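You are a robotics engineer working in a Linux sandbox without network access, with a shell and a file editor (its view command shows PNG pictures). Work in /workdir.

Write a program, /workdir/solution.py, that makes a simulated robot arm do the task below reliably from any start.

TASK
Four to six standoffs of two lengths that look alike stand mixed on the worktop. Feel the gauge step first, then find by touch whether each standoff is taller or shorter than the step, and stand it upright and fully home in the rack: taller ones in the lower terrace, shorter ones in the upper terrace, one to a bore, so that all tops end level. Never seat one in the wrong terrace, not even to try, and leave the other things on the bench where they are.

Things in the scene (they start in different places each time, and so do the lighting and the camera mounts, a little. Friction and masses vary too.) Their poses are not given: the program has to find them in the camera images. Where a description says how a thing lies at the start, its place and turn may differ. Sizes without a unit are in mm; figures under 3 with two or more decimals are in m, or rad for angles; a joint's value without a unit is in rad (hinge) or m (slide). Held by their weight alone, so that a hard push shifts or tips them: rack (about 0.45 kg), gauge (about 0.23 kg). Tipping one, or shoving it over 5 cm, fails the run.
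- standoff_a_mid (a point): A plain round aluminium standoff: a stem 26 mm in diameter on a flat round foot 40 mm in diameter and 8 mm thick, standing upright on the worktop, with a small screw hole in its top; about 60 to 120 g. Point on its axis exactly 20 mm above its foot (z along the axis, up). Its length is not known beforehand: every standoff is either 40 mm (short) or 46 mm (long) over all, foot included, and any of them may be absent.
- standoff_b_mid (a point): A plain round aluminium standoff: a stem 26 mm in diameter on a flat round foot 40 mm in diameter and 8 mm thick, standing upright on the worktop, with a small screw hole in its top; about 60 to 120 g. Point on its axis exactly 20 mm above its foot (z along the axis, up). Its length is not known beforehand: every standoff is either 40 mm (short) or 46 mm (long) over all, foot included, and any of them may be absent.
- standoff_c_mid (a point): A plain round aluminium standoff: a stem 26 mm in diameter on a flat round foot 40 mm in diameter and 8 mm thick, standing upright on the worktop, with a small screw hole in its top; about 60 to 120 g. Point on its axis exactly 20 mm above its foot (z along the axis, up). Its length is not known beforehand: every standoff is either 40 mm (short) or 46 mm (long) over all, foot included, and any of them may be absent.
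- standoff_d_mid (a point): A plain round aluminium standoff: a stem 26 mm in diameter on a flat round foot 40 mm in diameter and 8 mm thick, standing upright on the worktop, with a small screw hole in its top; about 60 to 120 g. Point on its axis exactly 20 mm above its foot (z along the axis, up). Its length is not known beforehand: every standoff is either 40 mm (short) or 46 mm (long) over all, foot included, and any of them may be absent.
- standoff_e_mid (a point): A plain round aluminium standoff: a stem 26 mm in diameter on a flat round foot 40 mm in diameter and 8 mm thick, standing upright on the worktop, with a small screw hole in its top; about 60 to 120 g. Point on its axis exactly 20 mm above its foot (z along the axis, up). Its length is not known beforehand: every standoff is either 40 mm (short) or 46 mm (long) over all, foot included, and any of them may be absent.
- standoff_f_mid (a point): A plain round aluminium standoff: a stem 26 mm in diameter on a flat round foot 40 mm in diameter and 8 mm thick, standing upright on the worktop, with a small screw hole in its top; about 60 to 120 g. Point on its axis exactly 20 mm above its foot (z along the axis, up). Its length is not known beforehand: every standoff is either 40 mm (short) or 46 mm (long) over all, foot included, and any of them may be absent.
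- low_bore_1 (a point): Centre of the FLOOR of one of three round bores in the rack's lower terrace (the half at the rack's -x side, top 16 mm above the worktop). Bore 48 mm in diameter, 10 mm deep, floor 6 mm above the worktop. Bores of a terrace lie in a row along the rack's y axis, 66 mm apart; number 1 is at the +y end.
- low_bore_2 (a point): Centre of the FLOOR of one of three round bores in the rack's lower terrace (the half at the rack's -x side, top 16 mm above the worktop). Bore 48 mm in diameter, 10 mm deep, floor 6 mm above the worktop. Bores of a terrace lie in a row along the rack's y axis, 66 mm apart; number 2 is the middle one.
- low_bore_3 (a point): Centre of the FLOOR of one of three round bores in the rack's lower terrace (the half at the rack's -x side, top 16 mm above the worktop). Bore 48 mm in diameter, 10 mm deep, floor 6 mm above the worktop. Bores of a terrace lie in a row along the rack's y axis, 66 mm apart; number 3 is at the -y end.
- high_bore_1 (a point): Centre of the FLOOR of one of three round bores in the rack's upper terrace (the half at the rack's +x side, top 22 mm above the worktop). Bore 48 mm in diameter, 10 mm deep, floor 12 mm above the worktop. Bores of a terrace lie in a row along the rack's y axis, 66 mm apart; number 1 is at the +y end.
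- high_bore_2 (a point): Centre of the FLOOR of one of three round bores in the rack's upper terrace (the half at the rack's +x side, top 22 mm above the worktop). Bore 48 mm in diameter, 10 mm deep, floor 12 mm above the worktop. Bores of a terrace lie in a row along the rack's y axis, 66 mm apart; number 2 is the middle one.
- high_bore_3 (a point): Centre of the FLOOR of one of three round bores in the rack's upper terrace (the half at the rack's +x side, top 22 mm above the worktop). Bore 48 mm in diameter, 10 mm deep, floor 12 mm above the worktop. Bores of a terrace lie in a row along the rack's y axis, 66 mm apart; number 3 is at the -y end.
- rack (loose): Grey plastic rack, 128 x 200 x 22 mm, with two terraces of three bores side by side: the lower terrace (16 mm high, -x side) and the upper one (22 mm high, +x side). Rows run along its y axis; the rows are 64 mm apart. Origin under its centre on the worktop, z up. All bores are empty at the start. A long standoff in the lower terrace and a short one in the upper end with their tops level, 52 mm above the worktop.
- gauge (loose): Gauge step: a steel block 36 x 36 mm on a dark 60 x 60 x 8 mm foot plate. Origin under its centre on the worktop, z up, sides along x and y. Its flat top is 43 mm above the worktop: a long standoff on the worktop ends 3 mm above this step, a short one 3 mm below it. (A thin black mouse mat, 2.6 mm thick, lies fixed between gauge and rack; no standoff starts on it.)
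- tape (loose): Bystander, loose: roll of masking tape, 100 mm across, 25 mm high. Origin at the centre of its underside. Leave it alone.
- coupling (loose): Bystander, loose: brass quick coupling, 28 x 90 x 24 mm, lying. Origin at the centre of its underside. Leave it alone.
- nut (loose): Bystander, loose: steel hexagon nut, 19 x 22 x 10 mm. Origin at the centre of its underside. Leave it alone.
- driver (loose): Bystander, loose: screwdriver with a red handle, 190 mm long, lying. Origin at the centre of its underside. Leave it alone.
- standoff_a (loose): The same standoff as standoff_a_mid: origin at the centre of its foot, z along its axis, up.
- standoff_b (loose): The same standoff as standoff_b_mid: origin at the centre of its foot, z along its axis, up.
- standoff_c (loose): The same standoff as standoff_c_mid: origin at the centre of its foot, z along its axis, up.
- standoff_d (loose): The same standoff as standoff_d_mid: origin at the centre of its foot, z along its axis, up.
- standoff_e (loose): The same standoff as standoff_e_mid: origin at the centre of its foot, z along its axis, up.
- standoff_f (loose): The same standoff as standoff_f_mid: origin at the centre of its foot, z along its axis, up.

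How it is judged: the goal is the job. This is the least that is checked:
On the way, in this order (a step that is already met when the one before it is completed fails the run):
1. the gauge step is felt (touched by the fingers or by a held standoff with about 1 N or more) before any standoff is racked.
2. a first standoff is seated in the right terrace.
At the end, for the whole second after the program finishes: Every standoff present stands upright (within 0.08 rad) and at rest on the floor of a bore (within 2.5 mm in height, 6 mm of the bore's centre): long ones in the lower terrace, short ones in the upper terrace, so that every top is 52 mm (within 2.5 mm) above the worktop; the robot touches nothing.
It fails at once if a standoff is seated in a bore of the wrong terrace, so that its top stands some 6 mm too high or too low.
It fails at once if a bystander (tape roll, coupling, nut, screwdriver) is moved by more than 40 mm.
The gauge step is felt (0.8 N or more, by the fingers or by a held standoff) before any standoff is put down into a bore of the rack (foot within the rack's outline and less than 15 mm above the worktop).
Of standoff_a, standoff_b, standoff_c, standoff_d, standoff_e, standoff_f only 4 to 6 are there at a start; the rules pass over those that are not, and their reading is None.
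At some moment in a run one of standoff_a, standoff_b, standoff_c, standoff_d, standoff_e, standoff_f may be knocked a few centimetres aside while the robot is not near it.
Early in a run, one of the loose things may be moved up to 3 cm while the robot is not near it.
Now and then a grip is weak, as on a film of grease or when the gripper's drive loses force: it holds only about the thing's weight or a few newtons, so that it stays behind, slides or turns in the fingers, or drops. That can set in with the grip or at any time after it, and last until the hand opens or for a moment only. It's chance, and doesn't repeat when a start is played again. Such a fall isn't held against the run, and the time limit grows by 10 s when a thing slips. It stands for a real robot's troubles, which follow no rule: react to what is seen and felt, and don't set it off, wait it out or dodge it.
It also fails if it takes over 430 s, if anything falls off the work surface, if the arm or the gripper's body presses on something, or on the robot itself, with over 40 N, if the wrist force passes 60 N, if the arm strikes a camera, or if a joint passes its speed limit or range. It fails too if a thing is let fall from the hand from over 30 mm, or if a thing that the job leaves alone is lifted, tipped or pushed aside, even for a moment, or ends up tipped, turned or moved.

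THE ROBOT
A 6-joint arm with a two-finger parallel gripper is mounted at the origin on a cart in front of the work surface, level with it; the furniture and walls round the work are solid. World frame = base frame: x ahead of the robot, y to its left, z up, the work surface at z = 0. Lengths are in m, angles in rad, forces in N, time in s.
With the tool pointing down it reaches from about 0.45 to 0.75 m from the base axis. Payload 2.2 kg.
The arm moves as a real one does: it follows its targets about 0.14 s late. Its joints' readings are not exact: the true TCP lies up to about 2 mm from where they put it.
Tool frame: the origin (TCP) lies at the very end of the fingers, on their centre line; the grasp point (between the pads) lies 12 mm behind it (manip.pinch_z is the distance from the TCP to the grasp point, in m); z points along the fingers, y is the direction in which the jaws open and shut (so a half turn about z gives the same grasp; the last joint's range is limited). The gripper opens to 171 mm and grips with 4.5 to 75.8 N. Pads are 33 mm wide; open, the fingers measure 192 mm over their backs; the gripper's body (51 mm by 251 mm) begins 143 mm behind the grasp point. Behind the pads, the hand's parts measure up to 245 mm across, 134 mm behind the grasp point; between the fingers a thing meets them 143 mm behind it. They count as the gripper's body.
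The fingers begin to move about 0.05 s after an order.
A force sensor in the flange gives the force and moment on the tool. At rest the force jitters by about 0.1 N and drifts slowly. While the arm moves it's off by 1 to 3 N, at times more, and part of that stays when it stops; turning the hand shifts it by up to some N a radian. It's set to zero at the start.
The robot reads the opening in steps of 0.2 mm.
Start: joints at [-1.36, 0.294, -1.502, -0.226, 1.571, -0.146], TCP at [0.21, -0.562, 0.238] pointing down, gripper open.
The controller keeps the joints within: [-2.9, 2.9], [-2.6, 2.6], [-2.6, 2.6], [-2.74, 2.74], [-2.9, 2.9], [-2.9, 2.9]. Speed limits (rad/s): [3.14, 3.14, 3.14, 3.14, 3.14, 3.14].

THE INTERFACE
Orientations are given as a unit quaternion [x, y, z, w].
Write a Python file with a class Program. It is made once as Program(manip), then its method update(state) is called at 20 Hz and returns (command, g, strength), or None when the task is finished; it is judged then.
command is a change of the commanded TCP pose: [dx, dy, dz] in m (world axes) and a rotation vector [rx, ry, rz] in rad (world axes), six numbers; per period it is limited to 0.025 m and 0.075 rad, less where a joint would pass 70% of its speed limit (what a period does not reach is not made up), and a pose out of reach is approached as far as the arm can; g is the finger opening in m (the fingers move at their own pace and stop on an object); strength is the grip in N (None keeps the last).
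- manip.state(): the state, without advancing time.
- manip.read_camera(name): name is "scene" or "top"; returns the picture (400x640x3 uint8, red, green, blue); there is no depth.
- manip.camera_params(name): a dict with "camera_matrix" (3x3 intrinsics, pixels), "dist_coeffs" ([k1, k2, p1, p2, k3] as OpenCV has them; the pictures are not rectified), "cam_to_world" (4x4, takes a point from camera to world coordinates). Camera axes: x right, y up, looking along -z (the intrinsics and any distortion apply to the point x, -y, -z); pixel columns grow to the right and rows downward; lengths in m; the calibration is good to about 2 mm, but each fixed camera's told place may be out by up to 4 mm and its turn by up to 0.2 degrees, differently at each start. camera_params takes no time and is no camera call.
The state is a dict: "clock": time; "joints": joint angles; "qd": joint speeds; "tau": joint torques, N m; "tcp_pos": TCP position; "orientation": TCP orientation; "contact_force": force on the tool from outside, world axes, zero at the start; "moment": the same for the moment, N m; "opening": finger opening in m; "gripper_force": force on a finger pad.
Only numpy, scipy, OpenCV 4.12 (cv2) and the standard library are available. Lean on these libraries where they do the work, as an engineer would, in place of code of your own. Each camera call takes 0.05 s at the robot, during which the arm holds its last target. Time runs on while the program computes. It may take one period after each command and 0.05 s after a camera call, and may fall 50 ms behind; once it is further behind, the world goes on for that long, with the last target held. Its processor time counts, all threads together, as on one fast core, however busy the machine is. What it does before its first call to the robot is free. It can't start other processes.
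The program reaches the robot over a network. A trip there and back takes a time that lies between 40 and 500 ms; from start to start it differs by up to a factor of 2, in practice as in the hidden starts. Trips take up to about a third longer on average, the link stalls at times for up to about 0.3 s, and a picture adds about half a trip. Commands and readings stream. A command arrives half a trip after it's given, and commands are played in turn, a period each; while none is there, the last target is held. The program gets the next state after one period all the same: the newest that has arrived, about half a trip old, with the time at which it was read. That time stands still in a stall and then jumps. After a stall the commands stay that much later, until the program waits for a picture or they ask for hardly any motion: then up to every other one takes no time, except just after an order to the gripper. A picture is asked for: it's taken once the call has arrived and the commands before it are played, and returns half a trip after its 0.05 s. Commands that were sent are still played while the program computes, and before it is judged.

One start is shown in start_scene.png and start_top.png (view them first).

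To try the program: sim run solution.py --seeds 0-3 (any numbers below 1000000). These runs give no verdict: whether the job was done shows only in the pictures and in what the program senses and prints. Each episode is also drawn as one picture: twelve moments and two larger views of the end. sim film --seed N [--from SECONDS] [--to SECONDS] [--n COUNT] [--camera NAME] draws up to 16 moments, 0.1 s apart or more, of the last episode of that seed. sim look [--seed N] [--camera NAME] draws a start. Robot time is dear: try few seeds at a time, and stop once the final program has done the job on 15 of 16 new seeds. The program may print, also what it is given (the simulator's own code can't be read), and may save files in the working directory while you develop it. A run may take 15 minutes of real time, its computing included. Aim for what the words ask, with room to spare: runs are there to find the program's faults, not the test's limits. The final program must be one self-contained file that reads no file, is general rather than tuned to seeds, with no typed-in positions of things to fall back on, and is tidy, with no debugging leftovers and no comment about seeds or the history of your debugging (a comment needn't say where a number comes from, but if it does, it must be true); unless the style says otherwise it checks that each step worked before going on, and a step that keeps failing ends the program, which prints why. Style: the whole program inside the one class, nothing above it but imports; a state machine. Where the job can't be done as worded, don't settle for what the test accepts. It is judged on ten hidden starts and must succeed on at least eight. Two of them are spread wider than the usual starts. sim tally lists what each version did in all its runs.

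View /workdir/start_scene.png

View /workdir/start_top.png

```bash
cd /workdir; ls -la; sim --help; sim run --help; sim look --help; sim film --help; nproc; python3 -c "import cv2,scipy,numpy;print(cv2.__version__,scipy.__version__,numpy.__version__)"
```

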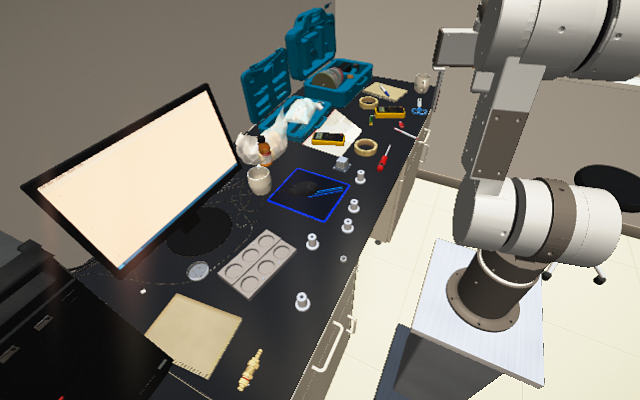

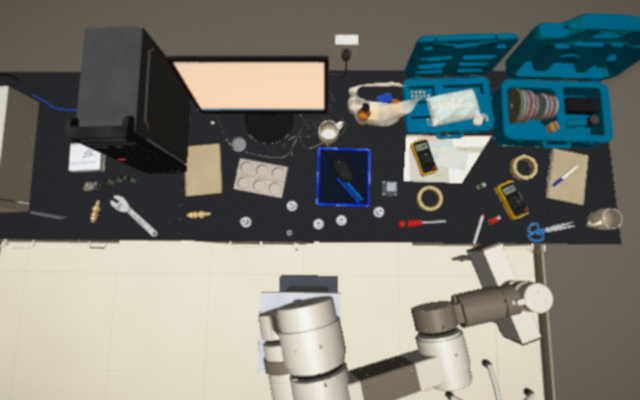

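```text
total 696
drwxr-xr-x  3 agent agent   4096 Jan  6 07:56 .
drwxr-xr-x 23 root  root    4096 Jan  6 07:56 ..
drwxr-xr-x  2 agent agent   4096 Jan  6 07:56 pics
-rw-r--r--  1 agent agent 336043 Jan  1  1970 start_scene.png
-rw-r--r--  1 agent agent 358555 Jan  1  1970 start_top.png
usage: sim [-h] {run,look,film,tally} ...

positional arguments:
  {run,look,film,tally}

options:
  -h, --help            show this help message and exit
usage: sim run [-h] [--seeds SEEDS] [--film] program

positional arguments:
  program

options:
  -h, --help     show this help message and exit
  --seeds SEEDS
  --film
usage: sim look [-h] [--seed SEED] [--camera CAMERA]

options:
  -h, --help       show this help message and exit
  --seed SEED
  --camera CAMERA
usage: sim film [-h] [--seed SEED] [--from START] [--to STOP] [--n N]
                [--camera CAMERA]

options:
  -h, --help       show this help message and exit
  --seed SEED
  --from START
  --to STOP
  --n N
  --camera CAMERA
4
4.12.0 1.16.1 2.3.5
```

```bash
cd /workdir; ls pics; cat > grab.py <<'E'
import numpy as np, cv2, pickle, time, os
class Program:
    def __init__(s, m):
        s.m=m
        print([a for a in dir(m) if not a.startswith('_')], m.pinch_z)
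        d={}
        for n in ('scene','top'):
            d[n]=[m.read_camera(n) for i in range(3)]
            d[n+'_p']=m.camera_params(n)
            print(n,d[n+'_p'])
        d['state']=m.state(); print(d['state'])
        os.makedirs('data',exist_ok=True)
        pickle.dump(d,open('data/g_%d.pkl'%(time.time()*1000),'wb'))
    def update(s,st):
        return None
E
sim run grab.py --seeds 0; ls data pics; sim look --seed 1; sim tally
```

```text
seed 0: ran (3.38 s)
  peaks (forces smoothed over 0.04 s; joint_speed as a share of its limit): {'wrist_N': 0.09, 'joint_speed': 0.0}
  printed:
    ['PlanningError', 'camera_params', 'pinch_z', 'read_camera', 'state'] 0.0115
    scene {'camera_matrix': array([[295.79358872,   0.        , 325.87950935],
           [  0.        , 295.79358872, 200.76312265],
           [  0.        ,   0.        ,   1.        ]]), 'dist_coeffs': array([-0.00224797,  0.        ,  0.        ,  0.        ,  0.        ]), 'cam_to_world': array([[-0.91392496,  0.27944432, -0.29436719,  0.20997827],
           [-0.40550387, -0.65998316,  0.63244671,  0.51278083],
           [-0.01754375,  0.69737587,  0.71649083,  0.73120875],
           [ 0.        ,  0.        ,  0.        ,  1.        ]])}
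    top {'camera_matrix': array([[332.93094828,   0.        , 320.6690581 ],
           [  0.        , 332.93094828, 204.36382267],
           [  0.        ,   0.        ,   1.        ]]), 'dist_coeffs': array([-0.01103667,  0.        ,  0.        ,  0.        ,  0.        ]), 'cam_to_world': array([[ 0.00403327,  0.98663904, -0.16287151,  0.30949896],
           [-0.99998908,  0.00436373,  0.00167125, -0.06259845],
           [ 0.00235964,  0.16286299,  0.98664587,  1.34297418],
           [ 0.        ,  0.        ,  0.        ,  1.        ]])}
    {'clock': 1.95, 'joints': array([-1.36035727,  0.30216735, -1.50231243, -0.2203067 ,  1.5709421 ,
           -0.14629908]), 'qd': array([-3.65267376e-04, -5.50097038e-04,  1.11001574e-03, -1.43004821e-03,
            2.98690462e-05,  4.18592622e-04]), 'tau': array([-2.10280467e-02, -4.37127095e+01,  3.03290519e+01, -6.23914435e+00,
           -6.28599611e-02,  4.62157699e-02]), 'tcp_pos': array([ 0.20905855, -0.55986729,  0.23260682]), 'orientation': array([ 0.82132768, -0.57041748, -0.00482871, -0.00462845]), 'contact_force': array([ 0.19785248, -0.16582394,  0.09573793]), 'moment': array([-0.01077548, -0.00534639,  0.0006016 ]), 'gripper_force': 0.0, 'opening': 0.171342}
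1 run
data:
g_1799222464035.pkl

pics:
picture: /workdir/pics/look_1.png
version 1, grab.py: 1 runs, on seeds 0; peak wrist force 0 N, highest fall 0 mm, largest shift of a thing to be left alone 0 mm
The program as it stands hasn't run.
```

```bash
cd /workdir; sim run grab.py --seeds 1-11 | grep -E "seed|clock"; ls data pics; python3 -c "
import cv2
a=cv2.imread('start_top.png')[120:260,160:480];cv2.imwrite('pics/a.png',cv2.resize(a,None,fx=5,fy=5,interpolation=cv2.INTER_CUBIC))
a=cv2.imread('start_scene.png')[120:340,180:420];cv2.imwrite('pics/b.png',cv2.resize(a,None,fx=5,fy=5,interpolation=cv2.INTER_CUBIC))"
```

View /workdir/pics/a.png

View /workdir/pics/b.png

View /workdir/pics/look_1.png

```text
seed 1: ran (3.55 s)
    {'clock': 2.1083, 'joints': array([-1.36035444,  0.3021678 , -1.50231382, -0.22030402,  1.57094424,
seed 2: ran (3.83 s)
    {'clock': 2.4167, 'joints': array([-1.36035836,  0.30217023, -1.50231324, -0.22030282,  1.57094314,
seed 3: ran (3.51 s)
    {'clock': 2.1083, 'joints': array([-1.36035641,  0.3021694 , -1.50231127, -0.22030392,  1.57094505,
seed 4: ran (4.03 s)
    {'clock': 2.6083, 'joints': array([-1.36035691,  0.30216741, -1.50230885, -0.22030235,  1.57094335,
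seed 5: ran (3.52 s)
    {'clock': 2.1167, 'joints': array([-1.36035646,  0.30216728, -1.50231254, -0.22030707,  1.57094333,
seed 6: ran (4.38 s)
    {'clock': 2.9417, 'joints': array([-1.36035671,  0.30216841, -1.50230921, -0.22030494,  1.57094345,
seed 7: ran (3.93 s)
    {'clock': 2.525, 'joints': array([-1.36035524,  0.30216714, -1.50231083, -0.22030389,  1.5709461 ,
seed 8: ran (4.79 s)
    {'clock': 3.3417, 'joints': array([-1.36035466,  0.30216864, -1.5023121 , -0.22030533,  1.57094583,
seed 9: ran (4.37 s)
    {'clock': 2.8833, 'joints': array([-1.36035673,  0.30216881, -1.5023113 , -0.22030535,  1.57094322,
seed 10: ran (3.9 s)
    {'clock': 2.4833, 'joints': array([-1.36035684,  0.30217059, -1.50230894, -0.22030277,  1.57094508,
seed 11: ran (3.43 s)
    {'clock': 1.9917, 'joints': array([-1.36035393,  0.30216672, -1.50231104, -0.22030177,  1.57094521,
data:
g_1799222464035.pkl
g_1799222483083.pkl
g_1799222483722.pkl
g_1799222484142.pkl
g_1799222484718.pkl
g_1799222488922.pkl
g_1799222489859.pkl
g_1799222490453.pkl
g_1799222491850.pkl
g_1799222494881.pkl
g_1799222495374.pkl
g_1799222495801.pkl

pics:
look_1.png
```

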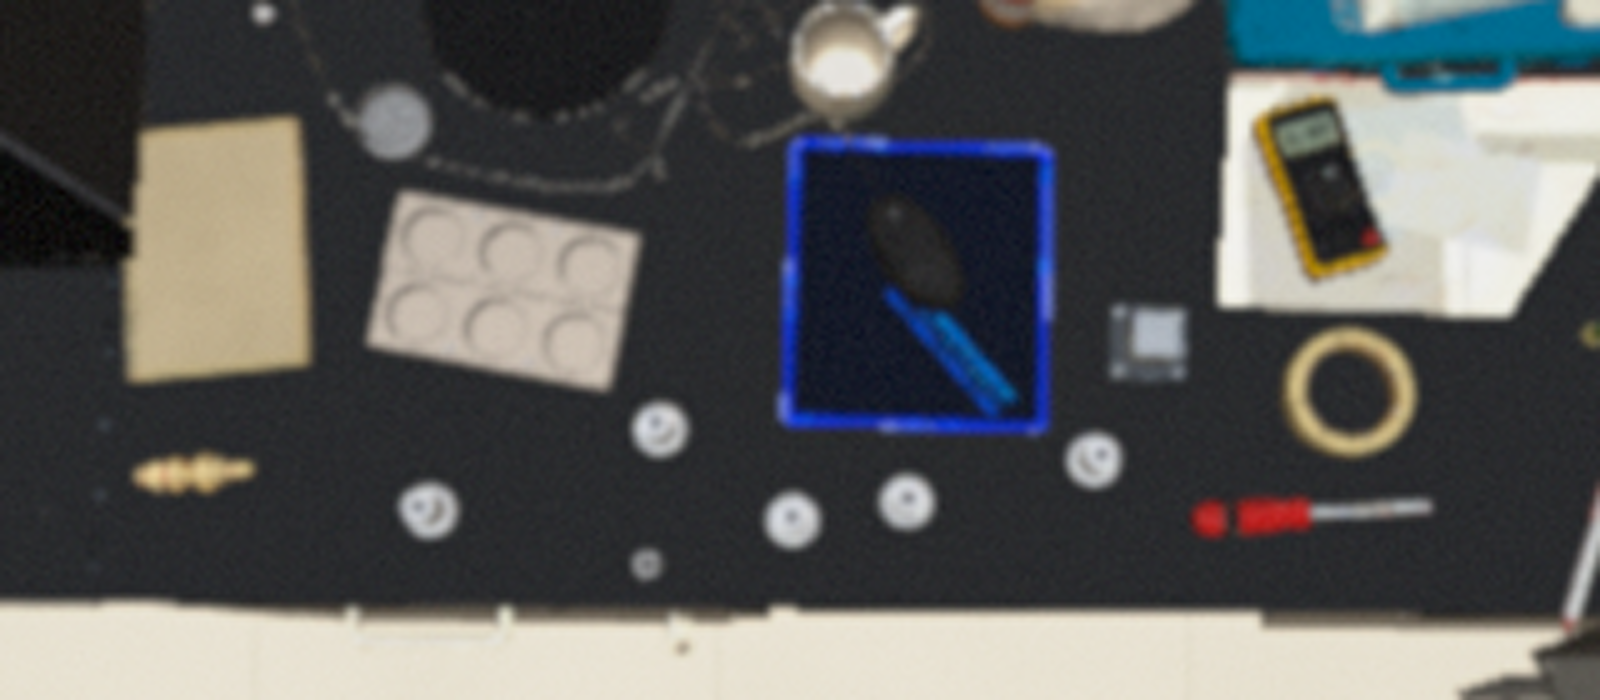

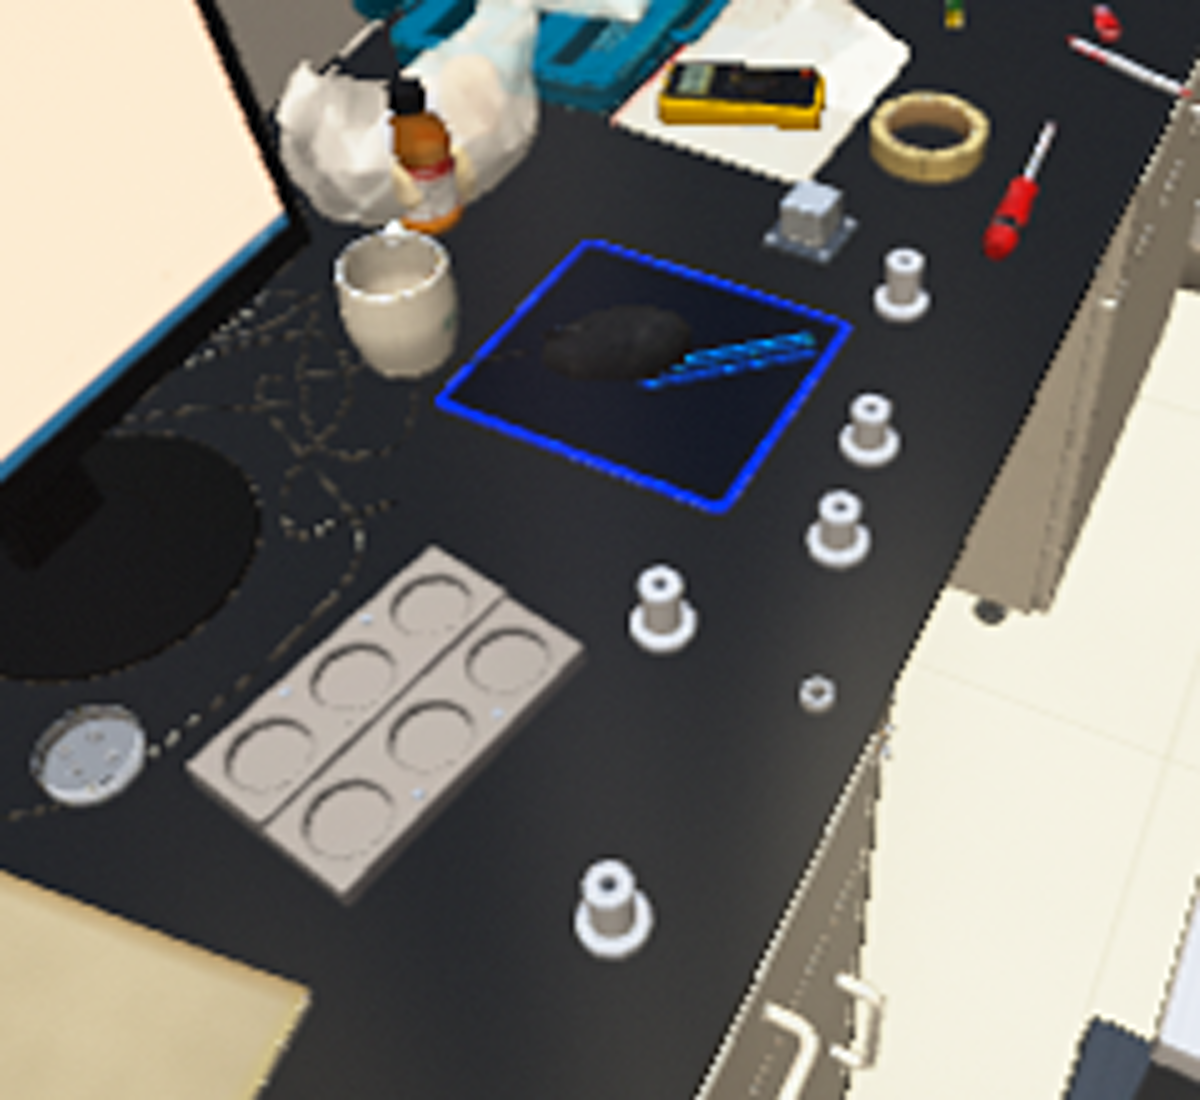

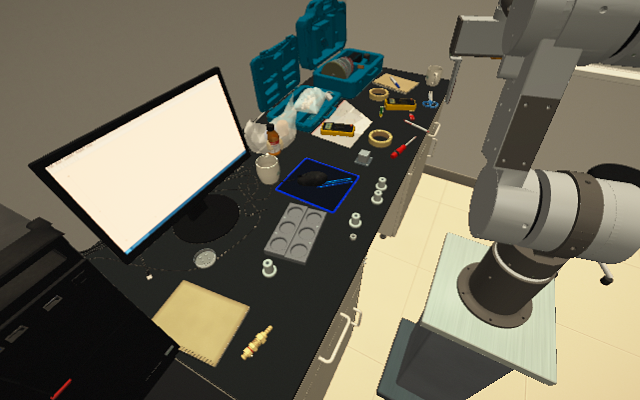

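```bash
cd /workdir; cat > lib.py <<'E'
import numpy as np, cv2, pickle, glob
def load(): return [pickle.load(open(f,'rb')) for f in sorted(glob.glob('data/g_*.pkl'))]
def proj(p,P):
    T=np.linalg.inv(p['cam_to_world']); c=P@T[:3,:3].T+T[:3,3]
    x=c[...,0]/-c[...,2]; y=c[...,1]/c[...,2]; r=x*x+y*y; k=p['dist_coeffs']
    f=1+k[0]*r+k[1]*r*r; K=p['camera_matrix']
    return np.stack([K[0,0]*x*f+K[0,2],K[1,1]*y*f+K[1,2]],-1)
def ortho(img,p,z,res=0.0015,xr=(0.85,0.33),yr=(0.5,-0.55)):
    X,Y=np.meshgrid(np.arange(xr[0],xr[1],-res),np.arange(yr[0],yr[1],-res),indexing='ij')
    uv=proj(p,np.stack([X,Y,0*X+z],-1)).astype(np.float32)
    return cv2.remap(img,uv[...,0],uv[...,1],cv2.INTER_CUBIC)
E
python3 -c "
from lib import *
D=load()
for k in range(3):
  rows=[np.hstack([ortho(d[n][0],d[n+'_p'],0.01) for n in ('top','scene')]) for d in D[4*k:4*k+4]]
  cv2.imwrite('pics/m%d.png'%k,np.vstack(rows)[...,::-1])
for d in D: print(d['top_p']['cam_to_world'][:3,3].round(3),d['scene_p']['cam_to_world'][:3,3].round(3),d['top_p']['camera_matrix'][0,0],d['top_p']['dist_coeffs'],d['scene_p']['dist_coeffs'], np.std(d['top'][0].astype(float)-d['top'][1]),np.std(d['scene'][0].astype(float)-d['scene'][1]))
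"
```

View /workdir/pics/m0.png

View /workdir/pics/m1.png

View /workdir/pics/m2.png

```text
[ 0.309 -0.063  1.343] [0.21  0.513 0.731] 332.9309482782288 [-0.01103667  0.          0.          0.          0.        ] [-0.00224797  0.          0.          0.          0.        ] 1.7709808349333462 1.0626402606938028
[ 0.312 -0.074  1.34 ] [0.225 0.531 0.736] 332.9309482782288 [-0.01103667  0.          0.          0.          0.        ] [-0.00224797  0.          0.          0.          0.        ] 1.8551197435636866 1.0637513545636204
[ 0.312 -0.081  1.362] [0.215 0.522 0.746] 332.9309482782288 [-0.01103667  0.          0.          0.          0.        ] [-0.00224797  0.          0.          0.          0.        ] 1.8094728755711635 1.0956524974926933
[ 0.296 -0.081  1.367] [0.206 0.511 0.742] 332.9309482782288 [-0.01103667  0.          0.          0.          0.        ] [-0.00224797  0.          0.          0.          0.        ] 1.865832079059542 1.0319328334671185
[ 0.313 -0.075  1.337] [0.221 0.534 0.755] 332.9309482782288 [-0.01103667  0.          0.          0.          0.        ] [-0.00224797  0.          0.          0.          0.        ] 1.8689746766025528 0.9724136365620505
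[ 0.286 -0.075  1.368] [0.214 0.54  0.735] 332.9309482782288 [-0.01103667  0.          0.          0.          0.        ] [-0.00224797  0.          0.          0.          0.        ] 1.9009137290064633 1.046548142576259
[ 0.295 -0.093  1.364] [0.227 0.54  0.758] 332.9309482782288 [-0.01103667  0.          0.          0.          0.        ] [-0.00224797  0.          0.          0.          0.        ] 1.88338836981958 1.0123416073247162
[ 0.313 -0.063  1.335] [0.197 0.518 0.731] 332.9309482782288 [-0.01103667  0.          0.          0.          0.        ] [-0.00224797  0.          0.          0.          0.        ] 1.9051901681448469 1.0163958030911953
[ 0.286 -0.067  1.357] [0.194 0.529 0.754] 332.9309482782288 [-0.01103667  0.          0.          0.          0.        ] [-0.00224797  0.          0.          0.          0.        ] 1.8801969524683693 0.9846966775441527
[ 0.282 -0.081  1.365] [0.208 0.544 0.732] 332.9309482782288 [-0.01103667  0.          0.          0.          0.        ] [-0.00224797  0.          0.          0.          0.        ] 1.8866656882347563 0.9849173715254691
[ 0.3   -0.078  1.37 ] [0.197 0.532 0.731] 332.9309482782288 [-0.01103667  0.          0.          0.          0.        ] [-0.00224797  0.          0.          0.          0.        ] 1.7094406043402575 0.9859006034783451
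[ 0.289 -0.076  1.337] [0.198 0.536 0.754] 332.9309482782288 [-0.01103667  0.          0.          0.          0.        ] [-0.00224797  0.          0.          0.          0.        ] 1.840021919267358 1.0660693466782616
```

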